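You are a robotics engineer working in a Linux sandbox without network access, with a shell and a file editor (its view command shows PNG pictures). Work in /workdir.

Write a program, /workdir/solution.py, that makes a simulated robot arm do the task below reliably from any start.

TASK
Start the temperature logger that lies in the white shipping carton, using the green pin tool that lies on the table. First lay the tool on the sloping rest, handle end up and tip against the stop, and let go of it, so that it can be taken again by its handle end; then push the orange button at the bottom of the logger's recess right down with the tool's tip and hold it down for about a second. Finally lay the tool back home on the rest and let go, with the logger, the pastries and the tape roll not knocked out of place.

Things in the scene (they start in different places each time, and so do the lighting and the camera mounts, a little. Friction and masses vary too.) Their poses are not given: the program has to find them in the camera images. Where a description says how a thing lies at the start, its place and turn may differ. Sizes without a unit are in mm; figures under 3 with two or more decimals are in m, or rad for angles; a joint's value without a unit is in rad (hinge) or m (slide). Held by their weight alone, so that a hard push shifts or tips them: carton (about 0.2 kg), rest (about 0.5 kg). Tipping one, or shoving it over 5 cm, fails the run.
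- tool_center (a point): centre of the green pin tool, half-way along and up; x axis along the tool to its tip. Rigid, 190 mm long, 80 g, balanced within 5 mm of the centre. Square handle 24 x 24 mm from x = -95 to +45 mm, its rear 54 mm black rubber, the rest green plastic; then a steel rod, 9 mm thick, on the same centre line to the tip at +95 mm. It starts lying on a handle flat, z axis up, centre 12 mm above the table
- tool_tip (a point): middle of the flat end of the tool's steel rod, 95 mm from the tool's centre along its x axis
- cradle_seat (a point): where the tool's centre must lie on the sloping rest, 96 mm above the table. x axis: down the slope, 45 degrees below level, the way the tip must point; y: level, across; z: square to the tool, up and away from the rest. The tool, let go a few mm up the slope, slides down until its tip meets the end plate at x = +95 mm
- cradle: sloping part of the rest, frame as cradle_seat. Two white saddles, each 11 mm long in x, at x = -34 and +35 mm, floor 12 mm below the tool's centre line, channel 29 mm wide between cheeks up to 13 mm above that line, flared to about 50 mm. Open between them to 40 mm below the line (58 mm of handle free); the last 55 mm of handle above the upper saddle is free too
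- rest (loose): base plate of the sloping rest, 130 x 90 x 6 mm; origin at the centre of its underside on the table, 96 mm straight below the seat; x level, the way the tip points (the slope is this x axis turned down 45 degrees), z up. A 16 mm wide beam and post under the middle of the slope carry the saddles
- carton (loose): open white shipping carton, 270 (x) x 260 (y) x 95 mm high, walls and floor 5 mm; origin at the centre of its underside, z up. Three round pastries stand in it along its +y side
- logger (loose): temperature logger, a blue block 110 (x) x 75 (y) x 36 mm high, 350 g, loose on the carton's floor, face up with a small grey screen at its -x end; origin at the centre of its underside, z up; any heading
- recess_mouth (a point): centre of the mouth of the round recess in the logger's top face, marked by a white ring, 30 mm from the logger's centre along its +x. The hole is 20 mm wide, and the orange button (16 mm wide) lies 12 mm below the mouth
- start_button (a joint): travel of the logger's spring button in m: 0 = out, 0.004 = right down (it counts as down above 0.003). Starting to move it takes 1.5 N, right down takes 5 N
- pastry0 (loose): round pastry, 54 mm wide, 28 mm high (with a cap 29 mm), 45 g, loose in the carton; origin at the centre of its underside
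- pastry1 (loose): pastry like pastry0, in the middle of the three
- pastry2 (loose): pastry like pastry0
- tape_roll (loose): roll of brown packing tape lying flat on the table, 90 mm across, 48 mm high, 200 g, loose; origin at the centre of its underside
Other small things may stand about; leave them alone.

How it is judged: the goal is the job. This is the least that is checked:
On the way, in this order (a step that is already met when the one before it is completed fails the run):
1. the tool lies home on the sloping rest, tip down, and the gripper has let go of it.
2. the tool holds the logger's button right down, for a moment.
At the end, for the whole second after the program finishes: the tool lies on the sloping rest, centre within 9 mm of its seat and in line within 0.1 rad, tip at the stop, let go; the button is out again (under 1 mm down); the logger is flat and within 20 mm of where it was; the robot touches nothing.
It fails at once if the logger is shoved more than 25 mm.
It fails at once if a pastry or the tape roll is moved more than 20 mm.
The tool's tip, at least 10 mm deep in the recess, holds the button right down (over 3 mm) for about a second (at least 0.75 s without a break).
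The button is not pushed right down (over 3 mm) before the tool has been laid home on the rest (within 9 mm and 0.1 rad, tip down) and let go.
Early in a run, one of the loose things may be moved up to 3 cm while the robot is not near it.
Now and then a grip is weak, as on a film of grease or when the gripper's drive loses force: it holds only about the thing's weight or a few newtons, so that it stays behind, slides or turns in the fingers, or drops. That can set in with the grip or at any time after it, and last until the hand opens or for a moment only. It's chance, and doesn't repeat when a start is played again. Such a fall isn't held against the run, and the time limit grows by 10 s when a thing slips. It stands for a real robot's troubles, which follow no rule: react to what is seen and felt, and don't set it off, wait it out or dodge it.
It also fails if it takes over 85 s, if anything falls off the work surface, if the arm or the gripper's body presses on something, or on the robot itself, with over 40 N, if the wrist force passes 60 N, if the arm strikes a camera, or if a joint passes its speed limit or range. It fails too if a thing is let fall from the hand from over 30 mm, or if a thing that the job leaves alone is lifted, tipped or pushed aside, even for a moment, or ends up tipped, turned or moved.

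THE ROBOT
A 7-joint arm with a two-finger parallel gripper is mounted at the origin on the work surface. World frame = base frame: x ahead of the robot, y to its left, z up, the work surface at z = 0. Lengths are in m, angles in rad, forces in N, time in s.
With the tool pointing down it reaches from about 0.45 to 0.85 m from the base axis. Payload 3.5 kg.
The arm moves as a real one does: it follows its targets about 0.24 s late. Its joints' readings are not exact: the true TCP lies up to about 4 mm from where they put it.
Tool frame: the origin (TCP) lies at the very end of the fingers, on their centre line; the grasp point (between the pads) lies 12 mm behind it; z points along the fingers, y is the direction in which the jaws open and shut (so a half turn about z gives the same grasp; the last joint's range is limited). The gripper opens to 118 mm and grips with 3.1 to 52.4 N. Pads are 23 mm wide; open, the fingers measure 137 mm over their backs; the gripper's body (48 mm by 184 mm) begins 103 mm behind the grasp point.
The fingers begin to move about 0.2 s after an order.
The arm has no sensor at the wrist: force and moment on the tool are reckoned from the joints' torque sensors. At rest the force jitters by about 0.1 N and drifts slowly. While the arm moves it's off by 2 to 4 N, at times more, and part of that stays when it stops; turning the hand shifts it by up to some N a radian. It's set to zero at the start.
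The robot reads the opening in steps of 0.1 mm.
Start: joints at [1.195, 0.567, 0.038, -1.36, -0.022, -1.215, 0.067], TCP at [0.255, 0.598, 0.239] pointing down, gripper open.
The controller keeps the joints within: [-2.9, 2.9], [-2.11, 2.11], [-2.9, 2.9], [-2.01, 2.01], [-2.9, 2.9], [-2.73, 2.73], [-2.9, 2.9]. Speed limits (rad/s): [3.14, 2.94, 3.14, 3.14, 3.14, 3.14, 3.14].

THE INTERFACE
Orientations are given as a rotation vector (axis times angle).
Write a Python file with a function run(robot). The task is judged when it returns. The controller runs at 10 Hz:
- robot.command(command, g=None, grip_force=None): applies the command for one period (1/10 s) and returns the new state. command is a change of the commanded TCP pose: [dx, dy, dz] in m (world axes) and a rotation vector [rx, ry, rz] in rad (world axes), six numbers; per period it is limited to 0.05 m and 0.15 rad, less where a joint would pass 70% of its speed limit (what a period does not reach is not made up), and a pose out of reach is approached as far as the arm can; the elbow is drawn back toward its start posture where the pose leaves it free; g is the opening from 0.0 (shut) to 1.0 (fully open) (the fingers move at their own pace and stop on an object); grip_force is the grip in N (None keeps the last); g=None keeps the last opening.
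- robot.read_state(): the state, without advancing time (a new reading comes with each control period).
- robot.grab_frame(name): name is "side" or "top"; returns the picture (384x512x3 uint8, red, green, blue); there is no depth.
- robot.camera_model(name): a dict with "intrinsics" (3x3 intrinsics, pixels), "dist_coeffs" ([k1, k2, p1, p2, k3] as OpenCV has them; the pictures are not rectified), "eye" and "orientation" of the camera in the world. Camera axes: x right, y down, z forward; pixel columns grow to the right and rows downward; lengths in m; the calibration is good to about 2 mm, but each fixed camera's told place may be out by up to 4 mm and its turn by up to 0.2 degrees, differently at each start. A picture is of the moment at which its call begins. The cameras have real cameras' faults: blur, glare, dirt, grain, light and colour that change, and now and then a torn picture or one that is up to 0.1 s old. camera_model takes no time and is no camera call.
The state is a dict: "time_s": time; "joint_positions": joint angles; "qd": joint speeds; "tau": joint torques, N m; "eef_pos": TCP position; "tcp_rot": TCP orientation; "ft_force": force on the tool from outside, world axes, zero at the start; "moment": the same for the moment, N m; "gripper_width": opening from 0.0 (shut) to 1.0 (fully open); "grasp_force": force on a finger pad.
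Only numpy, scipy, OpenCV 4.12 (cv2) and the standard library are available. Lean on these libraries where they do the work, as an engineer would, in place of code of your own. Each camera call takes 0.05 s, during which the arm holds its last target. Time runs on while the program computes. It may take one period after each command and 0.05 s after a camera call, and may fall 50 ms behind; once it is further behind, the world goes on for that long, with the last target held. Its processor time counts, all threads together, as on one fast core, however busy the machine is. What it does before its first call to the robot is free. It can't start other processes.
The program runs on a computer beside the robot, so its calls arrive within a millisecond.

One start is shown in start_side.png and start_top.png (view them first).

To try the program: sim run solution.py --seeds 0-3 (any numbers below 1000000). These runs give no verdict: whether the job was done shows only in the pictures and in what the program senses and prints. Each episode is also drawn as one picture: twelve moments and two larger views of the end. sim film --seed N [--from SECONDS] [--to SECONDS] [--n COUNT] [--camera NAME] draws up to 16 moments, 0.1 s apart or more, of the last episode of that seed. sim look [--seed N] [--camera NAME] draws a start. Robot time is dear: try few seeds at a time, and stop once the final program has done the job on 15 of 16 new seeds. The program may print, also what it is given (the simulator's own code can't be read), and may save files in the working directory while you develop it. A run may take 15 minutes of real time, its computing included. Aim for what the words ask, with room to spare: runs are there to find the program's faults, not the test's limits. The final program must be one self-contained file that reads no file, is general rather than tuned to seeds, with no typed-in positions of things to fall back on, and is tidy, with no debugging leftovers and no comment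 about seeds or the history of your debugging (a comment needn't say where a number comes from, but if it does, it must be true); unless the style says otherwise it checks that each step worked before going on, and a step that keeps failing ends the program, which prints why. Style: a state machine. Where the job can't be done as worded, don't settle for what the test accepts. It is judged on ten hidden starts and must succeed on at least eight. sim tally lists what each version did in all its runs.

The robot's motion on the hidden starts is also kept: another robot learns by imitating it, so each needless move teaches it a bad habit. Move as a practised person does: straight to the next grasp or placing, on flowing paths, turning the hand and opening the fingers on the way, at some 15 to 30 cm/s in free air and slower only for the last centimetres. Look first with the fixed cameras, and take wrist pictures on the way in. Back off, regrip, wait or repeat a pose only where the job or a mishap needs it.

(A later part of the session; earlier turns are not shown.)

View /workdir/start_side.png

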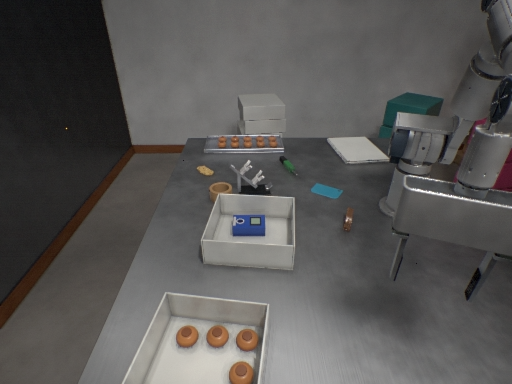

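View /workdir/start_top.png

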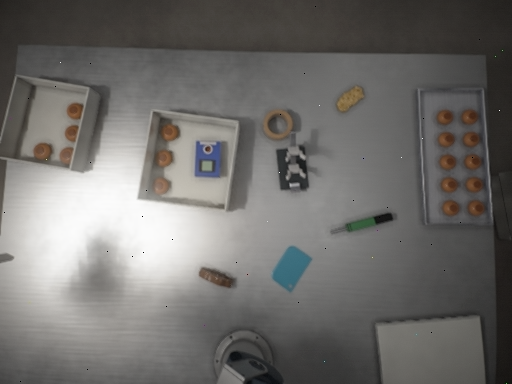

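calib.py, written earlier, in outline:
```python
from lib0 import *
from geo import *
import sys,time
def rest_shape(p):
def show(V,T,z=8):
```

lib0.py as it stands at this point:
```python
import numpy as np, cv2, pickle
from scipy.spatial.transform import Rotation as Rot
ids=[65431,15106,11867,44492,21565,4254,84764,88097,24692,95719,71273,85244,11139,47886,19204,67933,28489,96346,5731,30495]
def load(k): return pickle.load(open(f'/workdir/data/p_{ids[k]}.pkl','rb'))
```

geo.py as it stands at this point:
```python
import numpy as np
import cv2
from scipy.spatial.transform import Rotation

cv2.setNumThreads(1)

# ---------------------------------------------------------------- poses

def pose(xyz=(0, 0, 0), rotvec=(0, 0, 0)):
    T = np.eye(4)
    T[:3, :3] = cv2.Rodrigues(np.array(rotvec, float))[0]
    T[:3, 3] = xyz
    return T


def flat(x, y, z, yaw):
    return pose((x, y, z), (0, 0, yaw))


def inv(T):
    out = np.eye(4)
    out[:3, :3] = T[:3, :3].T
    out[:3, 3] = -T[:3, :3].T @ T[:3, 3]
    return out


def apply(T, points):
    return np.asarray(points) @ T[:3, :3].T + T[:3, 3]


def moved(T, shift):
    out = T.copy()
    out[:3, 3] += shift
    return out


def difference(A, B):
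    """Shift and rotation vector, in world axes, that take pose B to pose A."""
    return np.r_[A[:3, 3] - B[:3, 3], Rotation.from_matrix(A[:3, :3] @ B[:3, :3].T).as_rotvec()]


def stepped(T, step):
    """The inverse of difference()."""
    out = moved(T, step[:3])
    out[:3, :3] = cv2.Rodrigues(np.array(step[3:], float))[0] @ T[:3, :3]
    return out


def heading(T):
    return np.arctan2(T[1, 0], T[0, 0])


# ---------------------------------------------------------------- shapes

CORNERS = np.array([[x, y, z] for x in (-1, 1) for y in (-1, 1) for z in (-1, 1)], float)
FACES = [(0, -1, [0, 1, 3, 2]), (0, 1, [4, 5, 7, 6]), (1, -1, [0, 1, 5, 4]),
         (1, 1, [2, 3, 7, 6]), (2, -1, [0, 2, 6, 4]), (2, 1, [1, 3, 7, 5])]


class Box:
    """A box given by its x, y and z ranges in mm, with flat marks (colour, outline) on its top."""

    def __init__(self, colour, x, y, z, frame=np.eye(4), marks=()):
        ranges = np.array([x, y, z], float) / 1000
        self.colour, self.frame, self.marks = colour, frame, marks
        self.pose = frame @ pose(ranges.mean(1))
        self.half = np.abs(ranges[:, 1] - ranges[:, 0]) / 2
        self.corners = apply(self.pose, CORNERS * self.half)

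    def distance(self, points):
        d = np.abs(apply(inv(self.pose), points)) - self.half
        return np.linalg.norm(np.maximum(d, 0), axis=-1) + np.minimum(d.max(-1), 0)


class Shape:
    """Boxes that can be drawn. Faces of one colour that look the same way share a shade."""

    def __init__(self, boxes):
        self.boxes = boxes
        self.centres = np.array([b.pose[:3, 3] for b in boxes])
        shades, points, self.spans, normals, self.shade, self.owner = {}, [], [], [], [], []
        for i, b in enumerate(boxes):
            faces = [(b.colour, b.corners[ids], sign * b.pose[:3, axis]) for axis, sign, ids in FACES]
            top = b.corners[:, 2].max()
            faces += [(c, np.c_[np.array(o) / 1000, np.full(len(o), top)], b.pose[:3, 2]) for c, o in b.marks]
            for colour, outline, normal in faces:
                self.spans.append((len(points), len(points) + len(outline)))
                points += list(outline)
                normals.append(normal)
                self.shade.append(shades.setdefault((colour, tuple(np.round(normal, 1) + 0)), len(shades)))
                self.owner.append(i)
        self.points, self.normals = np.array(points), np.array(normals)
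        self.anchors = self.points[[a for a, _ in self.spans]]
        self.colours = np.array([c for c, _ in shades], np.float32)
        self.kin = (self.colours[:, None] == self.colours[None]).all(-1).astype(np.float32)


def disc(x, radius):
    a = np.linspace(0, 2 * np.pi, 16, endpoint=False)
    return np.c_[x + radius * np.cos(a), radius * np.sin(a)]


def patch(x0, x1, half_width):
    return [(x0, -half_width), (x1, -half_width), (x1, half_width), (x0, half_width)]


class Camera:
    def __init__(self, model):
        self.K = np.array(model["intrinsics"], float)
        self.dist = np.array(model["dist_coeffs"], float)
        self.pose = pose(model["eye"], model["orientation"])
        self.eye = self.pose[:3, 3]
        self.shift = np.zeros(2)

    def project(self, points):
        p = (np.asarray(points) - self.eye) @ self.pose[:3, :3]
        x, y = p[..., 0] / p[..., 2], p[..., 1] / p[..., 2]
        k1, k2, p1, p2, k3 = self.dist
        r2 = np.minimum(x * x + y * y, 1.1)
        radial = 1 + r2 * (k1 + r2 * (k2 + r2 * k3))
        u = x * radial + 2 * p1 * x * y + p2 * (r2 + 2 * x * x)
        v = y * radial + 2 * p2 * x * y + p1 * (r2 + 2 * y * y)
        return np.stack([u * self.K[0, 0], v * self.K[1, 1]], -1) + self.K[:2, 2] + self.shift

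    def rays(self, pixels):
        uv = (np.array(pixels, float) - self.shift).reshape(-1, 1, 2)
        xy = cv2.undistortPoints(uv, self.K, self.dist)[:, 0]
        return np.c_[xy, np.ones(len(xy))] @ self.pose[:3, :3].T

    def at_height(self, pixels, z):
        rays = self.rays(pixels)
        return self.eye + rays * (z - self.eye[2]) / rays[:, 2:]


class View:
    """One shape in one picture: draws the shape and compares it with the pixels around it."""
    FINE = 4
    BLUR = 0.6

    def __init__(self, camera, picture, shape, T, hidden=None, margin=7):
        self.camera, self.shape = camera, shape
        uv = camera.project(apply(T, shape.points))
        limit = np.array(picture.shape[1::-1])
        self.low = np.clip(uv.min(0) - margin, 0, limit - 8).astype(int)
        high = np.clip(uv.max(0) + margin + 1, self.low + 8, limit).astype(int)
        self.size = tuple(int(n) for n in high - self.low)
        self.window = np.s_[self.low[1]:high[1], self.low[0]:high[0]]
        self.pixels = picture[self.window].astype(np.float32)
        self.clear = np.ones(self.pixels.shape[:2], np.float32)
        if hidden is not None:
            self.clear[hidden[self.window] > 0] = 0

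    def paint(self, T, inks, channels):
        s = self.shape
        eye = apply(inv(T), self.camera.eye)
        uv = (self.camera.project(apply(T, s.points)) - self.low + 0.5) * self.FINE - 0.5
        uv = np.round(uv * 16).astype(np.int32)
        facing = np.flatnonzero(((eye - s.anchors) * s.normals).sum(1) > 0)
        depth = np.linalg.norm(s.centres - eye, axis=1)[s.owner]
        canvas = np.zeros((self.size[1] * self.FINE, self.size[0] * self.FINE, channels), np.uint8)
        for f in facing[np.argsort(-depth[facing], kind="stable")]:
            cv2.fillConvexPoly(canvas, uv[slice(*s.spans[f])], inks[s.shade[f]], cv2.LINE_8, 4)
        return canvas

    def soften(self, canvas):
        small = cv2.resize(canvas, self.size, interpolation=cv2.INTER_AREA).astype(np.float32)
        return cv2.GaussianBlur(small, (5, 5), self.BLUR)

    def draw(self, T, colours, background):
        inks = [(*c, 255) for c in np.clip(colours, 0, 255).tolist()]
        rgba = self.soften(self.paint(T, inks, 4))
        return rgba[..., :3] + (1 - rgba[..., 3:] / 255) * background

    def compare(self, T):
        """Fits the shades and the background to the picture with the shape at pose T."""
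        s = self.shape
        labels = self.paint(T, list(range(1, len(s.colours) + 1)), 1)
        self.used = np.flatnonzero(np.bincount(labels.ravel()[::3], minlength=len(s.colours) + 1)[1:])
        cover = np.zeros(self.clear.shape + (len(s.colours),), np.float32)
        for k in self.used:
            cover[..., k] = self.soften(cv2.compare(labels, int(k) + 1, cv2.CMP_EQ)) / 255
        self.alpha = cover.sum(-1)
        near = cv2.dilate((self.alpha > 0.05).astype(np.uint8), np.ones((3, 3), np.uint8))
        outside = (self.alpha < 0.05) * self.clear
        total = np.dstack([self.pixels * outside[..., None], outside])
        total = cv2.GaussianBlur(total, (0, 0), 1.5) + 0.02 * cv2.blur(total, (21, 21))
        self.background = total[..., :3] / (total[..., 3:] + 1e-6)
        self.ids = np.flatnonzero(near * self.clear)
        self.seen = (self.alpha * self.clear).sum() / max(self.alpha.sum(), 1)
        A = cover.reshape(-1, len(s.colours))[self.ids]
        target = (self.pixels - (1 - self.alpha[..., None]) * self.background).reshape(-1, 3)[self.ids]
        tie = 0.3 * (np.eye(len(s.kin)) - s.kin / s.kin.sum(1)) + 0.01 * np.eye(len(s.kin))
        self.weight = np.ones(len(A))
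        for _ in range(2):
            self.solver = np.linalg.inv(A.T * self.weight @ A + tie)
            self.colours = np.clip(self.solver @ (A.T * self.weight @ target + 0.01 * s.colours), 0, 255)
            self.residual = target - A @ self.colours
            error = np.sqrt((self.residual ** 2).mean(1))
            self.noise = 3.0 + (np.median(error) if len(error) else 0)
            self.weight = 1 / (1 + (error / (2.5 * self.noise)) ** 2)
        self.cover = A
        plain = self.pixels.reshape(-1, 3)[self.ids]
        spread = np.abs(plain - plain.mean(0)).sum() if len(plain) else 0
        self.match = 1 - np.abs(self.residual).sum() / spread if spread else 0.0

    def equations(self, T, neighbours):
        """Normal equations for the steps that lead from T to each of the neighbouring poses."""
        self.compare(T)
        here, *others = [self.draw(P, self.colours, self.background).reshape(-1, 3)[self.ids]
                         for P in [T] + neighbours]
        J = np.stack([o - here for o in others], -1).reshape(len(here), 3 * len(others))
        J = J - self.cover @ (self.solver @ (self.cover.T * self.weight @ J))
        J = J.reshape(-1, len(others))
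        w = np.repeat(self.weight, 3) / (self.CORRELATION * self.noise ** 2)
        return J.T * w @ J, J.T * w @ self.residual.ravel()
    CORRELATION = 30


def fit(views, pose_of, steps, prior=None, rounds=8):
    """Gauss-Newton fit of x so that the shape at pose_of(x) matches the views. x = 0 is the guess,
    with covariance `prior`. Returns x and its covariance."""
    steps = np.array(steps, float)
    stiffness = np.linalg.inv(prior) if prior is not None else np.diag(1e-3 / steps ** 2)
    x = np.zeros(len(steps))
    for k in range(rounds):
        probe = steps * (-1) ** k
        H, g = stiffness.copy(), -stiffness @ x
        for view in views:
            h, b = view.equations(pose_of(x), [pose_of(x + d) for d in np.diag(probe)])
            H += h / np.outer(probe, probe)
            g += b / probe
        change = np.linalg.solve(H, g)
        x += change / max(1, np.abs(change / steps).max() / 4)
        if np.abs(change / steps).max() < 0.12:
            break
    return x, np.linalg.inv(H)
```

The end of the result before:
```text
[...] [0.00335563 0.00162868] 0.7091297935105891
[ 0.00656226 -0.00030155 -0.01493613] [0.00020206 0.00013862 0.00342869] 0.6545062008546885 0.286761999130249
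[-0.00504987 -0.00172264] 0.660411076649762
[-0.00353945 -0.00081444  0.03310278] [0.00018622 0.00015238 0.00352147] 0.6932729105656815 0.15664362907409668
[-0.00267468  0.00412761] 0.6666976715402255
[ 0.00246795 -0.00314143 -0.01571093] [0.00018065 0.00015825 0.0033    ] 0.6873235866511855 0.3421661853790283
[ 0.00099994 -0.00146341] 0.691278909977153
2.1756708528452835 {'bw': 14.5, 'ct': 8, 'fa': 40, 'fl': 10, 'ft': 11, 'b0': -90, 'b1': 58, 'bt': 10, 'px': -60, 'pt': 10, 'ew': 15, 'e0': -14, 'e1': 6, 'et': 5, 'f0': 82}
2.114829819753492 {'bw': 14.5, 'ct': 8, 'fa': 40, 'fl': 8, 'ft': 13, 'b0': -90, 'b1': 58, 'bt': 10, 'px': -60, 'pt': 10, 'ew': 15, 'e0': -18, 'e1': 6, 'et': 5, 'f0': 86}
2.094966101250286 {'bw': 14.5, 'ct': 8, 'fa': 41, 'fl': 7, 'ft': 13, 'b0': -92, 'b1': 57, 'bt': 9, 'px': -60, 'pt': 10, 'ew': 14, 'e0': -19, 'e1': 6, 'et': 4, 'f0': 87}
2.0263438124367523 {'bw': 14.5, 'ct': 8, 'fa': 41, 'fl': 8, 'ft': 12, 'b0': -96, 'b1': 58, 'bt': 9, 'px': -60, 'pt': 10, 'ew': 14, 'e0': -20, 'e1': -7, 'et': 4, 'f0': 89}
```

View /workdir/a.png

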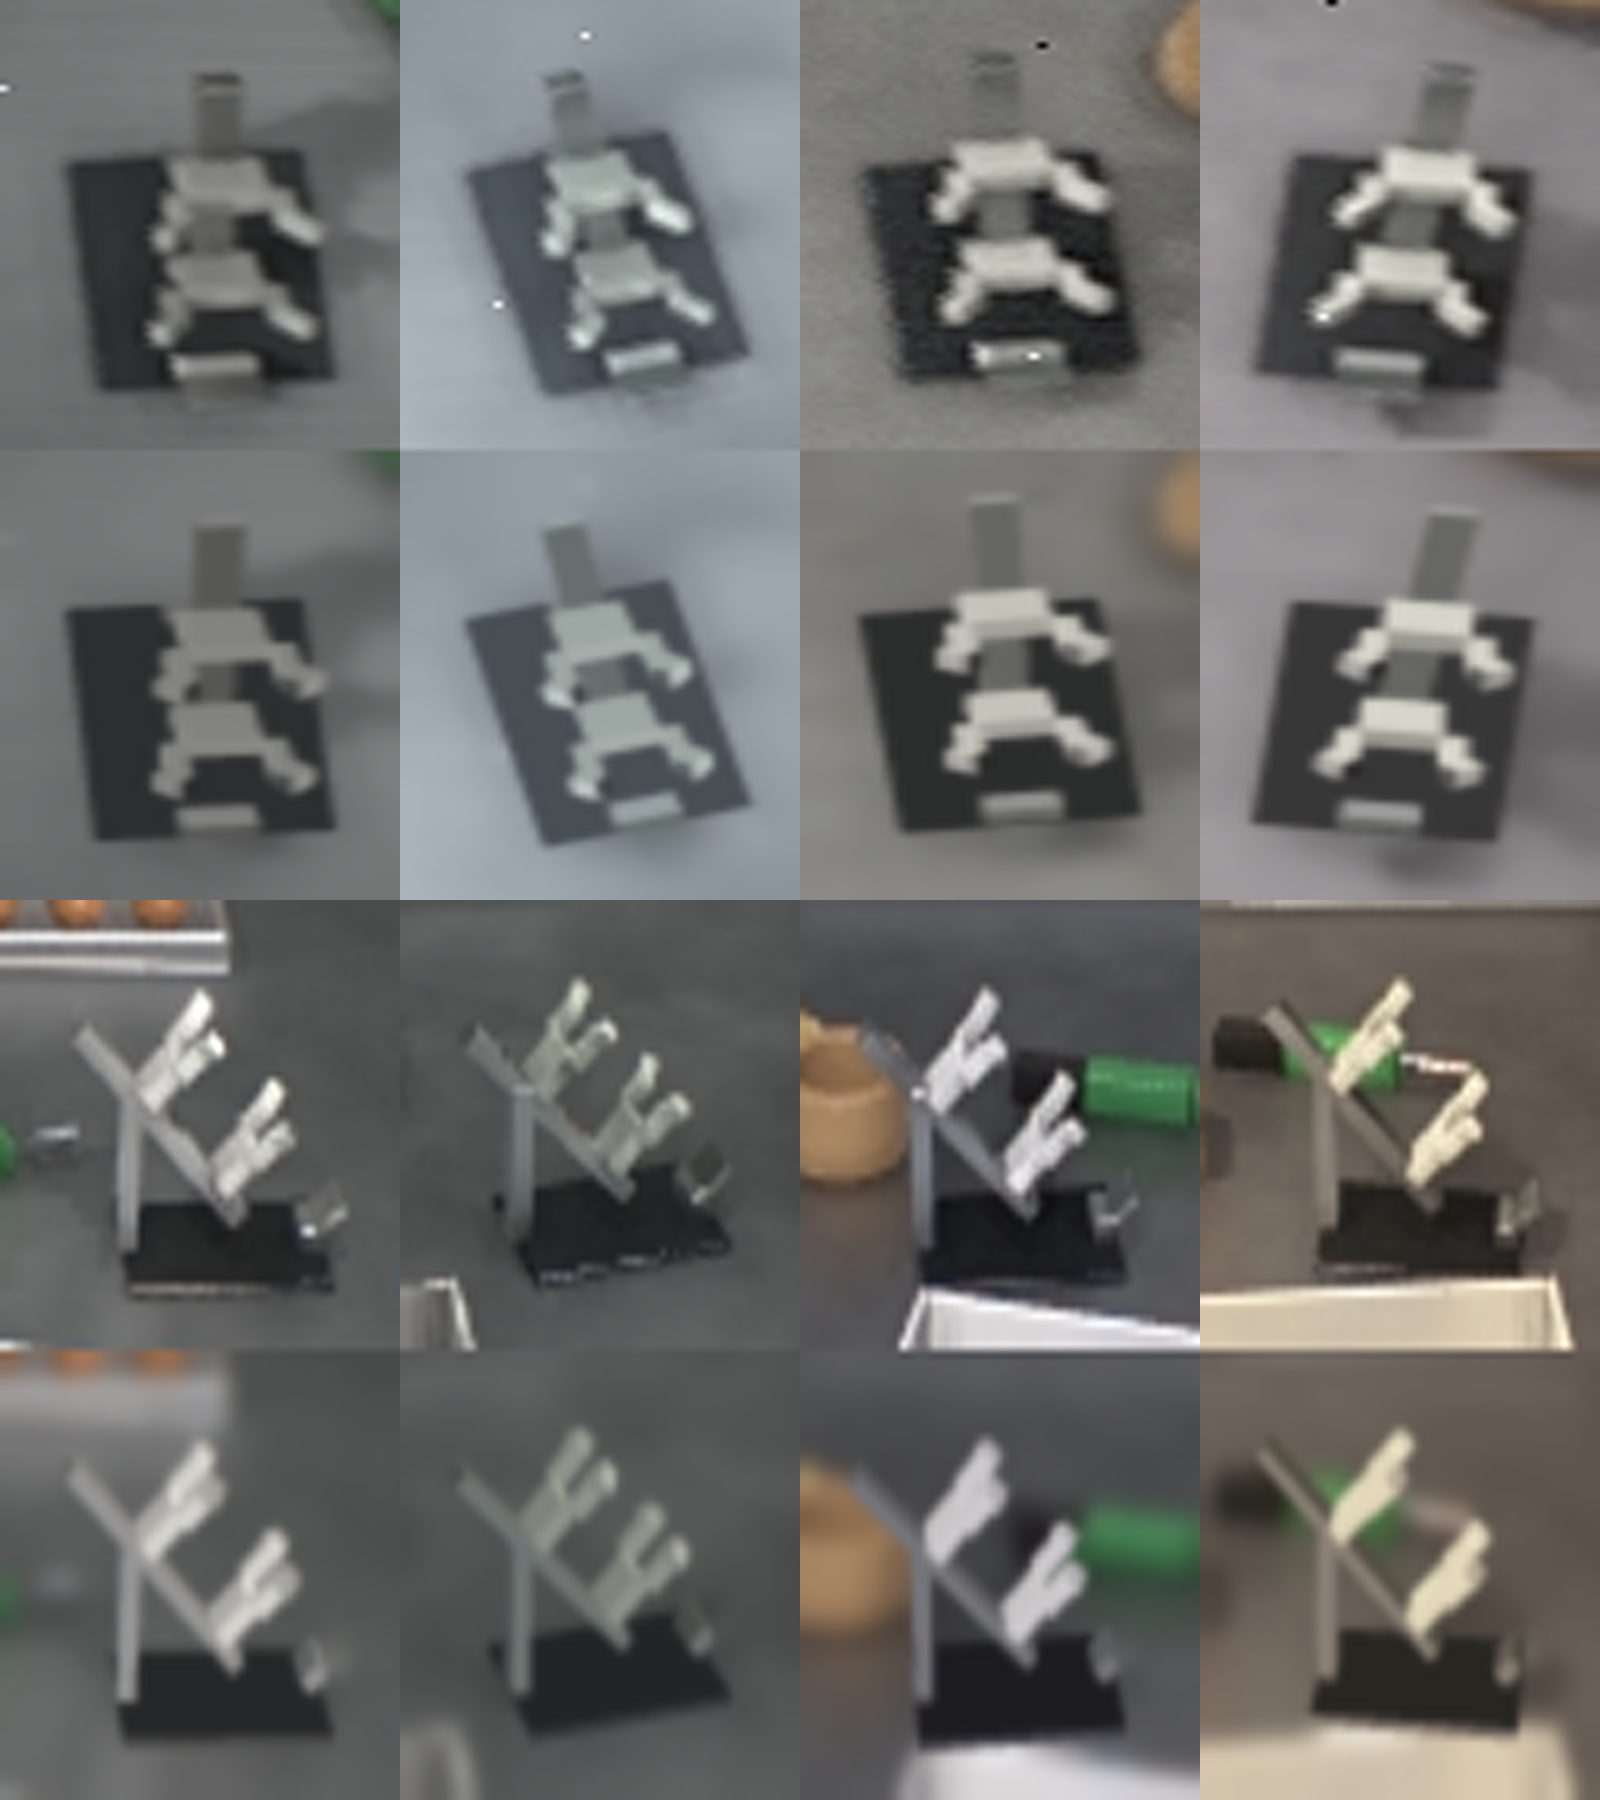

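```bash
cd /workdir; cat > calib2.py <<'E'
from calib import *
BL,GR,BK=(45,75,180),(60,150,70),(30,30,30)
def logger(p):
    View.BLUR=p['blur']/40
    return Shape([Box(BL,(-55,55),(-37.5,37.5),(0,36),marks=[((230,230,230),disc(30,p['r'])),((70,40,40),disc(30,10)),((230,230,230),patch(p['b0'],p['b1'],p['bw'])),((40,45,55),patch(p['f0'],p['f1'],p['fw'])),((160,190,160),patch(p['s0'],p['s1'],p['sw']))])])
def tool(p):
    View.BLUR=p['blur']/40
    h=(-12,12);c=(-p['c'],p['c'])
    return Shape([Box(BK,(-95,p['k']),h,h),Box(GR,(p['k'],p['g']),h,h),Box(GR,(p['g'],p['e']),c,c),Box((170,170,170),(p['e'],95),(-4,4),(-4,4))])
out=[]
for mk,p,z,C,Y in [(logger,dict(blur=20,r=15,b0=45,b1=53,bw=27,f0=-42,f1=-4,fw=25,s0=-38,s1=-8,sw=16),.005,[(187,181),(188,145),(181,173),(198,155)],[1.2,-.5,np.pi+.12,-2.1]),
   (tool,dict(blur=20,k=-41,g=38,e=45,c=10),.012,[(325,148),(360,162),(323,183),(350,146)],[np.pi+.4,1.72,3.0,3.0])]:
  S=mk(p);VV=[]
  for k in range(4):
    d=load(k);cam=Camera(d['top_m']);side=Camera(d['side_m'])
    q=cam.at_height([C[k]],z+.01)[0];T=flat(q[0],q[1],z,Y[k])
    V=View(cam,np.mean(d['top'],0),S,T);t=time.time()
    f=lambda x:T@flat(x[0],x[1],0,x[2])
    x,c=fit([V],f,[.001,.001,.02],rounds=25);T=f(x);print(x,np.sqrt(np.diag(c)),V.match,time.time()-t)
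    W=View(side,np.mean(d['side'],0),S,T)
    g=lambda x:moved(T,side.pose[:3,:2]@x)
    x,c=fit([W],g,[.001,.001],rounds=15);print(x,W.match)
    VV+=[(V,T),(W,g(x))]
  def cost(p):
    S=mk(p);c=0
    for V,T in VV: V.shape=S;V.compare(T);c+=1-V.match
    return c
  for it in range(4):
    best=cost(p)
    for k in p:
      for s in (1,-1):
        while 1:
          q=dict(p);q[k]+=s*(1 if it<2 else .5);c=cost(q)
          if c<best:best,p=c,q
          else:break
    cost(p)
    for i,(V,T) in enumerate(VV):
      f=(lambda x:T@flat(x[0],x[1],0,x[2])) if i%2==0 else (lambda x:moved(T,V.camera.pose[:3,:2]@x))
      x,c=fit([V],f,[.001,.001,.02][:3-i%2]);VV[i]=(V,f(x))
    print(best,p)
  out.append(np.hstack([cv2.resize(show(V,T),(250,500)) for V,T in VV]))
cv2.imwrite('a.png',np.vstack(out)[...,::-1])
E
python3 calib2.py
```

View /workdir/a.png

```text
[ 0.0006529  -0.00015107 -0.03359339] [0.00020126 0.00021389 0.00580884] 0.6896233051935003 0.2127230167388916
[0.00536124 0.00061307] 0.781732773119215
[ 0.00099144 -0.00416985  0.02573374] [0.0001757  0.00016613 0.00441466] 0.737588553582861 0.22377395629882812
[-0.00255544 -0.00303256] 0.7436814818799777
[-0.00078273  0.00061222  0.04526621] [0.00012839 0.00013853 0.00400305] 0.7773913412968825 0.18949079513549805
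[-0.00133596  0.00351545] 0.8062702818100826
[-0.00043993 -0.00283518  0.06927264] [0.00016412 0.0001478  0.0043121 ] 0.7303045200956074 0.12491345405578613
[1.05440316e-03 3.85400731e-06] 0.7652045963570709
1.814139735000576 {'blur': 24, 'r': 15, 'b0': 44, 'b1': 53, 'bw': 25, 'f0': -41, 'f1': -4, 'fw': 24, 's0': -38, 's1': -8, 'sw': 15}
1.8104253864195545 {'blur': 24, 'r': 15, 'b0': 44, 'b1': 53, 'bw': 25, 'f0': -41, 'f1': -4, 'fw': 24, 's0': -38, 's1': -8, 'sw': 15}
1.7993070184189475 {'blur': 24, 'r': 14.5, 'b0': 44, 'b1': 53, 'bw': 25, 'f0': -41, 'f1': -3.5, 'fw': 24.5, 's0': -38, 's1': -7.5, 'sw': 15}
1.7981759853230728 {'blur': 23.5, 'r': 14.5, 'b0': 44, 'b1': 53, 'bw': 25, 'f0': -41, 'f1': -3.5, 'fw': 24.5, 's0': -38, 's1': -7.5, 'sw': 15}
[-0.00050435  0.003127    0.02405463] [0.00033476 0.00019962 0.00333622] 0.7099379870547222 0.05502629280090332
[0.00284915 0.0041058 ] 0.6696698048365973
[0.00527722 0.00229165 0.01277607] [0.0003587  0.00033581 0.00522732] 0.7158999182641093 0.20001935958862305
[-0.00262246 -0.00061368] 0.6365664718831485
[-0.0010514  -0.00204697 -0.00935154] [0.00044122 0.00036366 0.00571283] 0.607008843136517 0.14142870903015137
[-0.00280072  0.00230558] 0.4253379716052751
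[-0.00084582 -0.00155136 -0.00511436] [0.00040292 0.00029505 0.00466289] 0.6457743294487797 0.20119953155517578
[-0.0002446   0.00207812] 0.46276651485994325
3.1004256102937675 {'blur': 21, 'k': -41, 'g': 37, 'e': 44, 'c': 9}
2.9739180427240797 {'blur': 21, 'k': -41, 'g': 37, 'e': 43, 'c': 9}
2.9725878198263276 {'blur': 21, 'k': -41.5, 'g': 36.5, 'e': 43, 'c': 9}
2.9742774577795137 {'blur': 21, 'k': -41.0, 'g': 36.5, 'e': 44.5, 'c': 9}
```

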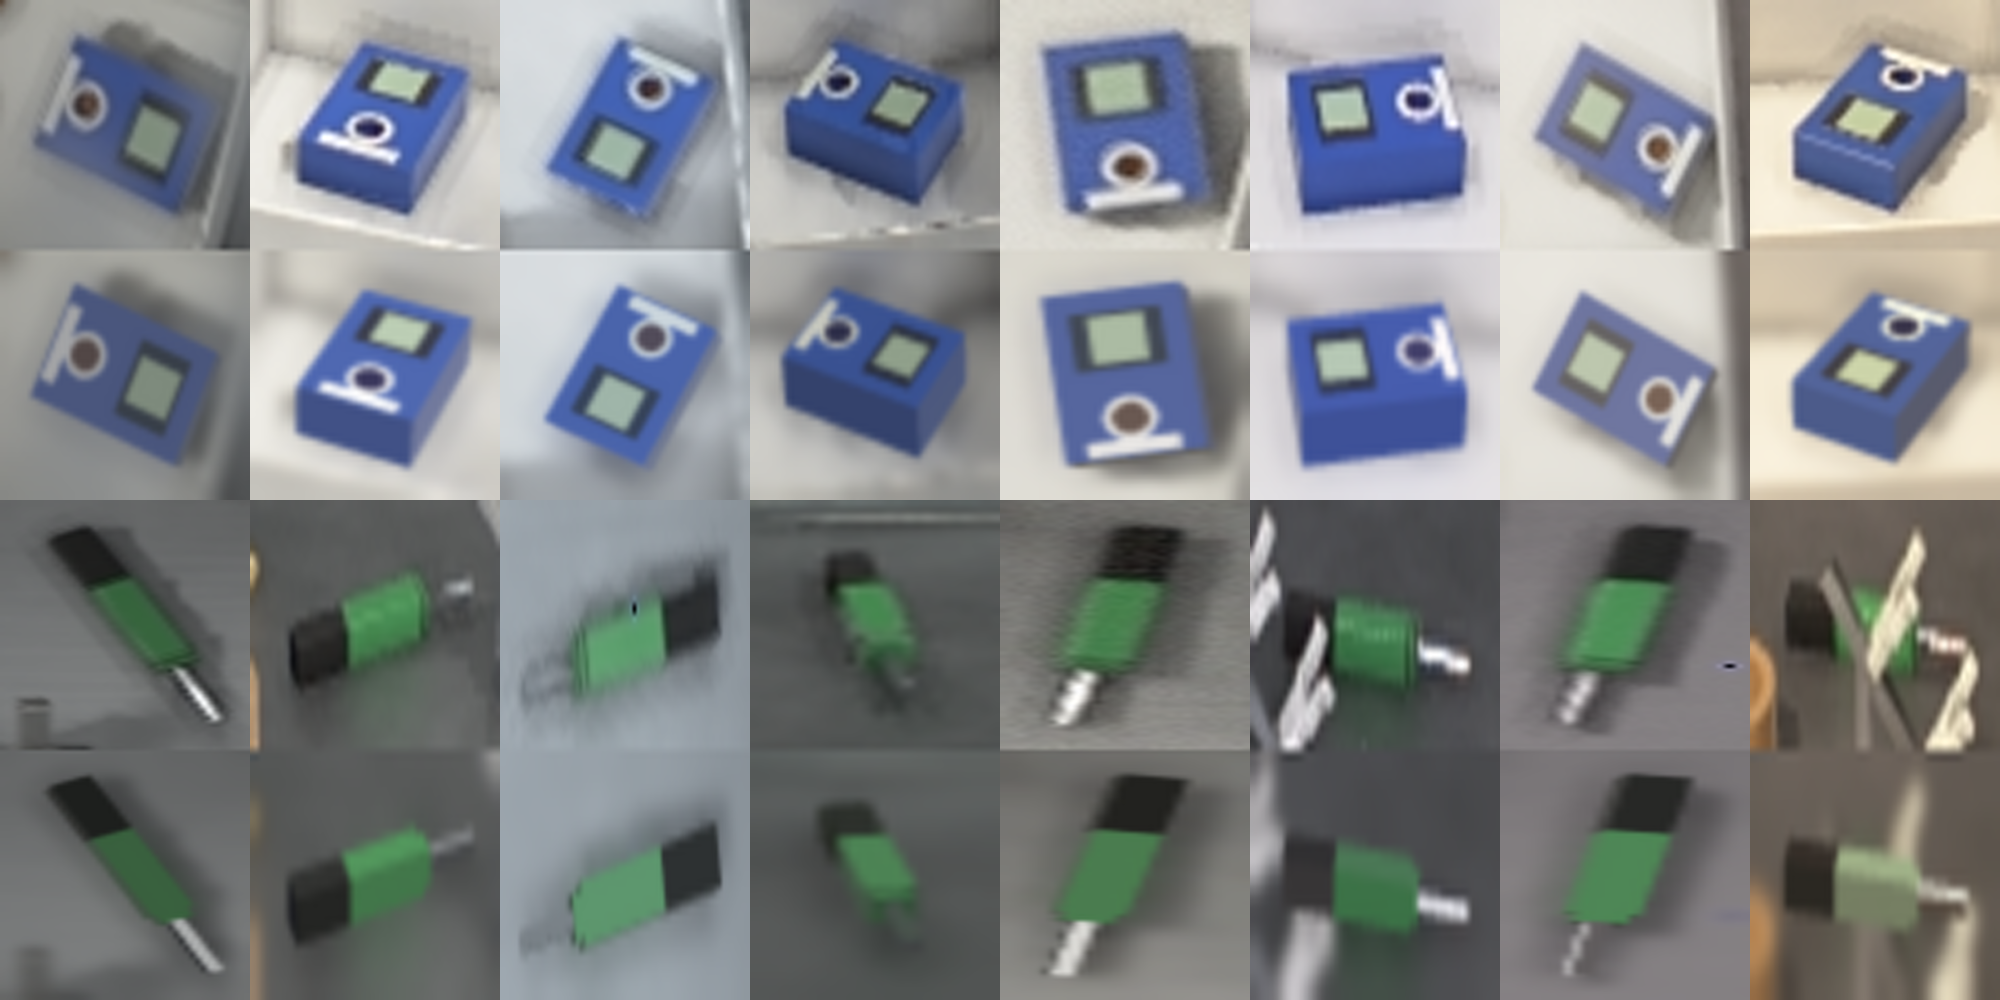

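```bash
cd /workdir; cat > things.py <<'E'
from geo import *
# ---------------------------------------------------------------- the things

WHITE, STEEL, BLACK = (215, 215, 205), (130, 130, 130), (35, 35, 40)
GREEN, BLUE = (60, 150, 70), (45, 75, 180)

TOOL = Shape([Box(BLACK, (-95, -41), (-12, 12), (-12, 12)), Box(GREEN, (-41, 37), (-12, 12), (-12, 12)),
              Box(GREEN, (37, 45), (-9, 9), (-9, 9)), Box(STEEL, (45, 95), (-4, 4), (-4, 4))])
TIP = np.array([0.095, 0, 0])
TOOL_HALF = 0.012

LOGGER = Shape([Box(BLUE, (-55, 55), (-37.5, 37.5), (0, 36), marks=[
    (WHITE, disc(30, 14.5)), ((70, 40, 40), disc(30, 10)), (WHITE, patch(44, 53, 25)),
    (BLACK, patch(-41, -3.5, 24.5)), ((160, 190, 160), patch(-38, -7.5, 15))])])
MOUTH = np.array([0.030, 0, 0.036])
CARTON_FLOOR = 0.005

SEAT = pose((0, 0, 0.096), (0, np.pi / 4, 0))


def rest_shape():
    boxes = [Box(BLACK, (-65, 65), (-45, 45), (0, 6)), Box(STEEL, (-65, -55), (-8, 8), (6, 88)),
             Box(STEEL, (-96, 58), (-8, 8), (-49, -40), SEAT), Box(STEEL, (95, 100), (-14, 14), (-20, 15), SEAT),
             Box(STEEL, (86, 95), (-14, 14), (-20, -12), SEAT)]
    for x in ((-39.5, -28.5), (29.5, 40.5)):
        boxes.append(Box(WHITE, x, (-14.5, 14.5), (-40, -12), SEAT))
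        for side in (-1, 1):
            flare = SEAT @ pose((0, side * 0.0145, 0.013), (-side * 0.6, 0, 0))
            boxes.append(Box(WHITE, x, (side * 14.5, side * 22), (-12, 13), SEAT))
            boxes.append(Box(WHITE, x, (0, side * 7), (0, 16), flare))
    shape = Shape(boxes)
    shape.centres[:3, 2] = -0.3, -0.1, 0.0      # plate, post and beam are painted first
    return shape


REST = rest_shape()


def clean(picture):
    """Removes stuck pixels."""
    ring = np.ones((3, 3), np.uint8)
    ring[1, 1] = 0
    stuck = cv2.max(cv2.subtract(picture, cv2.dilate(picture, ring)), cv2.subtract(cv2.erode(picture, ring), picture))
    return np.where(stuck > 40, cv2.medianBlur(picture, 3), picture)


def blobs(strength, floor):
    """Pixel lists of the patches where a colour stands out, the most vivid first."""
    count, labels, stats, _ = cv2.connectedComponentsWithStats((strength > floor).astype(np.uint8))
    found = []
    for k in 1 + np.flatnonzero(stats[1:, 4] >= 12):
        x, y, w, h = stats[k, :4]
        values = strength[y:y + h, x:x + w] * (labels[y:y + h, x:x + w] == k)
        rows, cols = np.nonzero(values > max(floor, 0.5 * values.max()))
        found.append((values.max(), np.c_[cols + x, rows + y]))
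    return [pixels for _, pixels in sorted(found, key=lambda f: -f[0])]


def tint(picture, channel):
    """How far one colour channel exceeds the other two, relative to the brightness."""
    planes = list(cv2.split(cv2.GaussianBlur(picture, (3, 3), 0.8).astype(np.float32)))
    main = planes.pop(channel)
    return (main - np.maximum(*planes)) / (main + 30)


def planar(T):
    return lambda x: T @ flat(x[0], x[1], 0, x[2])


def best_flat(camera, picture, hidden, shape, guesses):
    """Fits the likeliest of the guesses, sliding and turning it on its level. Returns the pose and its view."""
    views = [View(camera, picture, shape, T, hidden) for T in guesses]
    for view, T in zip(views, guesses):
        view.compare(T)
    usable = [k for k, v in enumerate(views) if v.seen > 0.6]
    if not usable:
        return None
    k = max(usable, key=lambda k: views[k].match)
    x, _ = fit([views[k]], planar(guesses[k]), (0.001, 0.001, 0.02), rounds=10)
    return planar(guesses[k])(x), views[k].match


def colour_guesses(camera, picture, channel, top, z, lengths):
    """Poses, both ways round, of the oblong patches of a colour whose length is in the range."""
    guesses = []
    for pixels in blobs(tint(picture, channel), 0.08)[:6]:
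        points = camera.at_height(pixels, top)[:, :2].astype(np.float32)
        centre, (a, b), angle = cv2.minAreaRect(points * 1000)
        if lengths[0] < max(a, b) < lengths[1]:
            yaw = np.radians(angle + 90 * (b > a))
            guesses += [flat(centre[0] / 1000, centre[1] / 1000, z, yaw + turn) for turn in (0, np.pi)]
    return guesses[:4]


def find_tool(camera, picture, hidden=None):
    return best_flat(camera, picture, hidden, TOOL, colour_guesses(camera, picture, 1, 0.02, TOOL_HALF, (65, 105)))


def find_logger(camera, picture, hidden=None):
    guesses = colour_guesses(camera, picture, 2, 0.035, CARTON_FLOOR, (90, 135))
    return best_flat(camera, picture, hidden, LOGGER, guesses)


def slide(camera, picture, shape, T, reach, hidden=None):
    """Slides a drawing of the shape over the picture; returns the best correlation and the shift in pixels."""
    view = View(camera, picture, shape, T, margin=3)
    drawing = view.draw(T, shape.colours, 120.0)
    (x, y), (w, h) = view.low, view.size
    x0, y0 = max(x - reach, 0), max(y - reach, 0)
    area = picture[y0:y + h + reach, x0:x + w + reach].astype(np.float32)
    scores = cv2.matchTemplate(area.sum(-1), drawing.sum(-1), cv2.TM_CCOEFF_NORMED)
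    _, score, _, (u, v) = cv2.minMaxLoc(scores)
    return score, np.array([u + x0 - x, v + y0 - y])


def rest_guesses(camera, picture, starts):
    scored = []
    for T in starts:
        score, shift = slide(camera, picture, REST, T, 12)
        middle = T[:3, 3] + (0, 0, 0.04)
        scored.append((score, moved(T, camera.at_height(camera.project(middle) + shift, 0.04)[0] - middle)))
    return [T for _, T in sorted(scored, key=lambda s: -s[0])[:4]]


def find_rest(camera, picture):
    """The base plate is a dark patch of known size, with the saddles over it."""
    light = np.log(cv2.morphologyEx(cv2.blur(picture, (2, 2)).max(-1), cv2.MORPH_OPEN, np.ones((9, 9))) + 10.0)
    dark = cv2.blur(light, (61, 61)) - cv2.blur(light, (27, 27))
    rows, cols = np.nonzero((dark == cv2.dilate(dark, np.ones((25, 25)))) & (dark > 0.03))
    order = np.argsort(-dark[rows, cols])
    spots = [p for p in camera.at_height(np.c_[cols, rows][order], 0) if 0.3 < np.hypot(*p[:2]) < 0.85][:4]
    starts = [flat(*p, yaw) for p in spots for yaw in np.arange(0, 2 * np.pi, np.pi / 8)]
    return best_flat(camera, picture, None, REST, rest_guesses(camera, picture, starts))
E
cat > t1.py <<'E'
from lib0 import *
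from things import *
import time,sys
np.set_printoptions(precision=3,suppress=True,linewidth=200)
ims=[];R=[]
for k in range(20):
    d=load(k);cam=Camera(d['top_m']);side=Camera(d['side_m'])
    im=clean(d['top'][0]);sm=clean(d['side'][0]);s='%2d'%k;o=im.copy();row=[]
    for f,S in ((find_tool,TOOL),(find_rest,REST),(find_logger,LOGGER)):
        t=time.process_time();r=f(cam,im);t=time.process_time()-t
        if r is None: s+=' NONE';continue
        T,m=r;row.append(T)
        W=View(side,sm,S,T);g=lambda x:moved(T,side.pose[:3,:2]@x)
        x,c=fit([W],g,[.001,.001],rounds=15)
        s+=' | %6.3f %6.3f %4.0f m%.2f %3dms side %4.1f %4.1f m%.2f'%(*T[:2,3],np.degrees(heading(T))%360,m,t*1e3,*(x*1e3),W.match)
        for p in cam.project(apply(T,S.points)): o[int(p[1]+.5),int(p[0]+.5)]=(255,0,0)
    print(s);ims.append(o[60:290,90:430]);R.append(row)
pickle.dump(R,open('poses.pkl','wb'))
cv2.imwrite('a.png',np.vstack([np.hstack(ims[i:i+5]) for i in range(0,20,5)])[...,::-1])
E
python3 t1.py
```

```text
 0 |  0.623 -0.234  204 m0.71  64ms side  2.7  4.4 m0.67 |  0.447 -0.164  184 m0.73 522ms side  3.0  1.6 m0.74 |  0.274 -0.131  147 m0.71 225ms side 13.9  4.1 m0.67
Traceback (most recent call last):
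  File "/workdir/t1.py", line 16, in <module>
    for p in cam.project(apply(T,S.points)): o[int(p[1]+.5),int(p[0]+.5)]=(255,0,0)
                                             ~^^^^^^^^^^^^^^^^^^^^^^^^^^^
IndexError: index 523 is out of bounds for axis 1 with size 512
```

```bash
cd /workdir; python3 - <<'E'
s=open('geo.py').read()
a=s.index("        plain = self.pixels.reshape"); b=s.index("    def equations")
s=s[:a]+'''        # Correlation with the nominal colours, inside the outline: tells one thing from another.
        inner = self.alpha.ravel()[self.ids] > 0.7
        self.match = 0.0
        if inner.sum() > 8:
            self.match = np.corrcoef((A[inner] @ s.colours).ravel(), target[inner].ravel())[0, 1]

'''+s[b:]
open('geo.py','w').write(s)
s=open('t1.py').read()
s=s.replace("o[int(p[1]+.5),int(p[0]+.5)]=(255,0,0)","o[int(p[1]+.5)%384,int(p[0]+.5)%512]=(255,0,0)")
open('t1.py','w').write(s)
E
OPENBLAS_NUM_THREADS=1 python3 t1.py
cat > probe3.py <<'E'
import sys,os,time
pre='numpy' in sys.modules
import numpy as np,cv2
def run(robot):
    print(pre,{k:v for k,v in os.environ.items() if 'THREAD' in k},cv2.getNumThreads())
    t0=robot.command([0]*6)['time_s'];t=time.process_time()
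    while time.process_time()-t<.5: np.linalg.inv(np.eye(20))
    print(t0,robot.read_state()['time_s'],robot.command([0]*6)['time_s'])
    robot.grab_frame('top');print(robot.read_state()['time_s']);robot.grab_frame('top');print(robot.read_state()['time_s'])
    print(robot.command([0]*6)['time_s'])
E
sim run probe3.py --seeds 0
```

```text
 0 |  0.623 -0.234  204 m0.75  68ms side  2.7  4.4 m0.88 |  0.447 -0.164  184 m0.86 446ms side  3.0  1.6 m0.89 |  0.524  0.190   67 m0.93  70ms side  5.3  0.7 m0.86
 1 |  0.569 -0.324   99 m0.90 100ms side -2.5 -0.5 m0.77 | -0.024 -0.752  186 m0.18 379ms side -7.5 -12.8 m-0.01 |  0.636  0.200  333 m0.95  64ms side -2.4 -3.1 m0.88
 2 |  0.522 -0.225  169 m0.80  45ms side -1.5 -0.0 m0.52 |  0.609 -0.081  188 m0.87 451ms side -1.5  4.2 m0.90 |  0.545  0.211  190 m0.91  61ms side -1.3  3.4 m0.91
 3 |  0.617 -0.278  169 m0.89  48ms side  0.6  0.0 m0.53 |  0.559 -0.091  174 m0.83 487ms side  1.2 -1.1 m0.86 |  0.575  0.191  243 m0.87 104ms side  1.1  0.0 m0.78
 4 |  0.551 -0.341  188 m0.90 120ms side -6.5  5.5 m0.76 | -0.051 -0.761  187 m-0.08 362ms side -25.4 -7.3 m-0.33 |  0.562  0.230  228 m0.90  55ms side -2.5  2.6 m0.70
 5 |  0.488 -0.398  185 m0.80  46ms side -4.7  1.9 m0.89 | -0.101 -0.759  183 m-0.27 356ms side  0.5 -15.7 m0.13 |  0.528  0.268  192 m0.95 102ms side -1.2 -0.4 m0.90
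 6 |  0.488 -0.240  186 m0.87  87ms side -1.7 -2.5 m0.34 |  0.484 -0.050  180 m0.78 386ms side -1.4  2.1 m0.86 |  0.544  0.246  298 m0.88  62ms side -2.1  1.2 m0.82
 7 |  0.547 -0.302  206 m0.85  60ms side -4.4  1.3 m0.75 | -0.064 -0.726  274 m-0.05 360ms side -4.0 12.6 m-0.76 |  0.450  0.210  113 m0.95  51ms side -2.9  1.0 m0.85
 8 |  0.514 -0.263  123 m0.87 122ms side  2.3 -2.0 m0.70 | -0.065 -0.791  180 m-0.19 397ms side -0.7  0.6 m-0.36 |  0.497  0.179  324 m0.89  48ms side  2.0 -2.9 m0.70
 9 |  0.474 -0.377  133 m0.87  68ms side  0.2  7.6 m0.83 |  0.612 -0.022  194 m0.85 448ms side  1.4  4.8 m0.65 |  0.648  0.236  156 m0.89  70ms side  2.9  5.4 m0.86
10 |  0.550 -0.264  171 m0.90 104ms side -2.0  5.0 m0.75 |  0.460 -0.166  193 m0.86 520ms side -1.5  4.1 m0.89 |  0.574  0.173  113 m0.93  75ms side  1.0  4.0 m0.87
11 |  0.384 -0.401  158 m0.85 121ms side -6.7  0.1 m0.75 |  0.546 -0.037  179 m0.79 527ms side -9.9 -0.9 m0.61 |  0.602  0.177  212 m0.87  73ms side -8.0 -1.5 m0.80
12 |  0.572 -0.395  186 m0.75  64ms side -5.7 -0.5 m0.66 | -0.078 -0.783  179 m-0.13 370ms side -18.8 -4.4 m-0.27 |  0.492  0.167  203 m0.88 129ms side -1.8 -0.9 m0.49
13 |  0.500 -0.410  157 m0.86 164ms side  3.6  0.8 m0.85 |  0.541 -0.097  181 m0.82 520ms side  0.6  0.9 m-0.01 |  0.539  0.120  168 m0.93  60ms side  4.0 -1.8 m0.90
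14 |  0.451 -0.277  195 m0.76 119ms side -3.1 -1.3 m0.60 |  0.408 -0.141  178 m0.79 597ms side -4.2  1.3 m0.30 |  0.522  0.095   78 m0.95  48ms side -4.1 -2.3 m0.81
15 |  0.533 -0.337  163 m0.61 109ms side  4.0  1.8 m0.10 | -0.066 -0.764  186 m0.01 384ms side -13.4 -9.8 m-0.30 |  0.544  0.248  303 m0.89  88ms side  1.4  0.6 m0.76
16 |  0.569 -0.234  148 m0.81 125ms side  0.2  0.3 m0.33 |  0.663 -0.156  178 m0.88 433ms side -5.8 -0.8 m0.38 |  0.534  0.057  117 m0.89 108ms side -5.9 -1.5 m0.61
17 |  0.503 -0.282  105 m0.93 113ms side -4.7 -5.1 m0.49 |  0.502 -0.056  179 m0.82 442ms side -3.9 -8.9 m0.39 |  0.586  0.174   30 m0.94  71ms side -4.8 -5.2 m0.86
18 |  0.471 -0.428  144 m0.89 129ms side  0.4  5.0 m0.61 | -0.075 -0.762  186 m-0.12 356ms side -9.1 -12.4 m0.29 |  0.566  0.236   24 m0.94 104ms side -0.3  3.2 m0.83
19 |  0.631 -0.243  203 m0.81 112ms side -1.6 -3.4 m0.32 |  0.502 -0.136  179 m0.84 413ms side -1.9 -2.4 m0.40 |  0.448  0.285   12 m0.90  62ms side -2.6 -2.8 m0.51
seed 0: ran (1.77 s, 0.07 s of it while the program computed)
  peaks (forces smoothed over 0.04 s; joint_speed as a share of its limit): {'wrist_N': 0.11, 'joint_speed': 0.0}
  printed:
    True {'OPENBLAS_NUM_THREADS': '1', 'OPENCV_FOR_THREADS_NUM': '1', 'OMP_NUM_THREADS': '1'} 1
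    0.1 0.175 0.275
    0.325
    0.375
    0.475
seed 0 drawn, picture: /workdir/pics/film_22_0.png
1 run
```

```bash
cd /workdir; python3 - <<'E'
s=open('things.py').read()
s=s.replace("dark = cv2.blur(light, (61, 61)) - cv2.blur(light, (27, 27))","light = cv2.blur(light, (21, 21))\n    dark = cv2.morphologyEx(light, cv2.MORPH_BLACKHAT, np.ones((61, 61)), borderType=cv2.BORDER_REPLICATE)")
s=s.replace("(dark > 0.03)","(dark > 0.1)").replace("[:4]\n    starts","[:3]\n    starts")
s=s.replace("    order = np.argsort(-dark","    order = np.argsort(-dark")
s=s.replace("    starts = [flat","    if __debug__ and DBG: print(np.array(spots)[:,:2].ravel(), np.sort(dark[rows,cols])[::-1][:4])\n    starts = [flat")
open('things.py','w').write(s+"\nDBG=1\n")
E
export OPENBLAS_NUM_THREADS=1; python3 t1.py | cut -c1-5,6-135
cat > arm.py <<'E'
from geo import *
# ---------------------------------------------------------------- the arm
SHOULDER = np.array([0, 0, 0.283])
JOINT_SIGNS = (1, 1, 1, -1, 1, -1, 1)
LINKS = np.array([[0, 0, 0.283], [0, 0.0827, 0], [0, 0, 0.5144], [0, -0.0692, 0],
                  [0, 0, 0.3946], [0, -0.0459, 0], [0, 0, 0.3397]])
JOINT_LIMITS = np.array([2.9, 2.11, 2.9, 2.01, 2.9, 2.73, 2.9])


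def kinematics(q):
    """For joint vectors (n, 7): the link ends (n, 7, 3), joint axes (n, 7, 3) and TCP rotations."""
    R, p = np.tile(np.eye(3), (len(q), 1, 1)), np.zeros((len(q), 3))
    ends, axes = [], []
    for j, sign in enumerate(JOINT_SIGNS):
        axis = np.eye(3)[2 - j % 2] * sign
        axes.append(R @ axis)
        R = R @ Rotation.from_rotvec(q[:, j:j + 1] * axis).as_matrix()
        p = p + R @ LINKS[j]
        ends.append(p)
    return np.stack(ends, 1), np.stack(axes, 1), R * (-1, -1, 1)
E
python3 - <<'E'
from arm import *
import pickle
L,F=pickle.load(open('kin.pkl','rb'))
Q=np.array([s['joint_positions'] for s,*_ in L]);P=np.array([s['eef_pos'] for s,*_ in L])
e,a,R=kinematics(Q);print(abs(e[:,6]-P).max())
for q4 in (-2.01,-1.9,-.6,-.3):
  print(q4,[round(float(np.linalg.norm(kinematics(np.array([[0,.3,q3,q4,0,-1,0]]))[0][0,5]-SHOULDER)),3) for q3 in (-.9,-.6,-.3,0,.3)])
E
```

```text
[-0.07  -0.754  0.809  0.11   0.445  0.366] [0.854 0.653 0.647 0.616]
 0 |  0.623 -0.234  204 m0.75  67ms side  2.7  4.4 m0.88 | -0.063 -0.751   70 m0.48 299ms side -2.0 -1.0 m-0.33 |  0.524  0.190   67 m0
[-0.092 -0.748  0.095 -0.731  0.402 -0.094] [0.9   0.803 0.623 0.615]
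 1 |  0.569 -0.324   99 m0.90  94ms side -2.5 -0.5 m0.77 | -0.100 -0.746   66 m0.41 328ms side  2.1 -9.9 m-0.09 |  0.636  0.200  333 m0
[-0.052 -0.8    0.661  0.341  0.469  0.379] [1.198 1.16  0.937 0.927]
 2 |  0.522 -0.225  169 m0.80  46ms side -1.5 -0.0 m0.52 | -0.048 -0.771  339 m-0.22 323ms side  1.8 -4.3 m0.03 |  0.545  0.211  190 m0
[-0.086 -0.765  0.522 -0.101  0.661  0.494] [1.207 0.779 0.745 0.714]
 3 |  0.617 -0.278  169 m0.89  46ms side  0.6  0.0 m0.53 |  0.558 -0.091  175 m0.81 383ms side  0.5 -1.1 m0.87 |  0.575  0.191  243 m0.
[-0.057 -0.755 -0.06  -0.756  0.58  -0.007] [0.846 0.686 0.686 0.648]
 4 |  0.551 -0.341  188 m0.90  88ms side -6.5  5.5 m0.76 | -0.052 -0.757  187 m-0.21 247ms side -22.7 -8.4 m-0.30 |  0.562  0.230  228 
[-0.079 -0.758  0.804  0.106  0.218 -0.777] [0.939 0.773 0.695 0.693]
 5 |  0.488 -0.398  185 m0.80  43ms side -4.7  1.9 m0.89 | -0.090 -0.758  333 m-0.05 277ms side -12.6 -3.2 m-0.39 |  0.528  0.268  192 
[ 0.807  0.111 -0.067 -0.789  0.47  -0.045] [1.735 0.854 0.827 0.736]
 6 |  0.488 -0.240  186 m0.87  81ms side -1.7 -2.5 m0.34 | -0.045 -0.763  186 m-0.27 306ms side -11.6 -9.9 m-0.45 |  0.544  0.246  298 
[ 0.798  0.107 -0.046 -0.751  0.349 -0.174] [0.911 0.846 0.752 0.606]
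 7 |  0.547 -0.302  206 m0.85  62ms side -4.4  1.3 m0.75 | -0.033 -0.764  187 m0.08 288ms side -14.3 -10.1 m-0.38 |  0.450  0.210  113 
[-0.074 -0.816  0.631 -0.09   0.184 -0.807] [1.205 1.06  0.906 0.874]
 8 |  0.514 -0.263  123 m0.87 118ms side  2.3 -2.0 m0.70 | -0.065 -0.791  180 m-0.19 266ms side -0.7  0.6 m-0.36 |  0.497  0.179  324 m
[ 0.335 -0.777  0.601 -0.031 -0.08  -0.753] [0.857 0.809 0.798 0.728]
 9 |  0.474 -0.377  133 m0.87  63ms side  0.2  7.6 m0.83 |  0.612 -0.023  194 m0.84 420ms side  1.0  4.7 m0.66 |  0.648  0.236  156 m0.
[ 0.425 -0.17   0.138 -0.784  0.614 -0.275] [0.891 0.583 0.583 0.534]
10 |  0.550 -0.264  171 m0.90  96ms side -2.0  5.0 m0.75 |  0.460 -0.166  193 m0.87 474ms side -1.3  4.0 m0.89 |  0.574  0.173  113 m0.
[ 0.161  0.777  0.446 -0.431  0.513 -0.039] [0.787 0.751 0.654 0.624]
11 |  0.384 -0.401  158 m0.85 126ms side -6.7  0.1 m0.75 |  0.143  0.742  261 m-0.39 413ms side  0.3  0.1 m1.00 |  0.602  0.177  212 m0
[ 0.801  0.116  0.632 -0.161 -0.08  -0.785] [1.409 0.892 0.797 0.79 ]
12 |  0.572 -0.395  186 m0.75  58ms side -5.7 -0.5 m0.66 | -0.080 -0.783  359 m-0.07 279ms side -16.5 -9.9 m-0.10 |  0.492  0.167  203 
[-0.077 -0.763 -0.077 -0.767  0.094 -0.765] [1.083 0.953 0.953 0.831]
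13 |  0.500 -0.410  157 m0.86 113ms side  3.6  0.8 m0.85 | -0.076 -0.760  182 m-0.22 268ms side -7.2 -17.3 m0.08 |  0.539  0.120  168 m
[ 0.373 -0.131  0.796  0.117 -0.096 -0.8  ] [0.876 0.715 0.69  0.629]
14 |  0.451 -0.277  195 m0.76  97ms side -3.1 -1.3 m0.60 | -0.098 -0.791  179 m-0.02 321ms side  4.2 -6.8 m-0.14 |  0.522  0.095   78 m
[ 0.613 -0.001  0.8    0.115 -0.082 -0.761] [0.892 0.86  0.824 0.824]
15 |  0.533 -0.337  163 m0.61 107ms side  4.0  1.8 m0.10 | -0.075 -0.765    6 m0.05 308ms side -15.3 -10.5 m-0.32 |  0.544  0.248  303 
[ 0.123  0.778  0.8    0.108  0.665 -0.148] [1.023 0.961 0.954 0.947]
16 |  0.569 -0.234  148 m0.81 119ms side  0.2  0.3 m0.33 |  0.663 -0.156  178 m0.88 394ms side -5.9 -0.8 m0.38 |  0.534  0.057  117 m0.
[-0.077 -0.763  0.28   0.769  0.49  -0.067] [1.027 0.93  0.883 0.808]
17 |  0.503 -0.282  105 m0.93 100ms side -4.7 -5.1 m0.49 |  0.502 -0.056  179 m0.82 346ms side -3.9 -8.9 m0.39 |  0.586  0.174   30 m0.
[-0.085 -0.772  0.807  0.112  0.383 -0.221] [0.869 0.732 0.632 0.559]
18 |  0.471 -0.428  144 m0.89 135ms side  0.4  5.0 m0.61 | -0.073 -0.761  186 m-0.14 293ms side -10.9 -9.2 m0.12 |  0.566  0.236   24 m
[ 0.804  0.117 -0.073 -0.784  0.107 -0.78 ] [1.228 0.938 0.841 0.835]
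19 |  0.631 -0.243  203 m0.81 108ms side -1.6 -3.4 m0.32 | -0.072 -0.788  359 m-0.28 264ms side -2.5 -5.2 m-0.39 |  0.448  0.285   12 m
0.00010358032193291677
-2.01 [0.458, 0.468, 0.482, 0.499, 0.517]
-1.9 [0.499, 0.509, 0.522, 0.539, 0.556]
-0.6 [0.857, 0.86, 0.864, 0.87, 0.876]
-0.3 [0.895, 0.895, 0.897, 0.9, 0.903]
```

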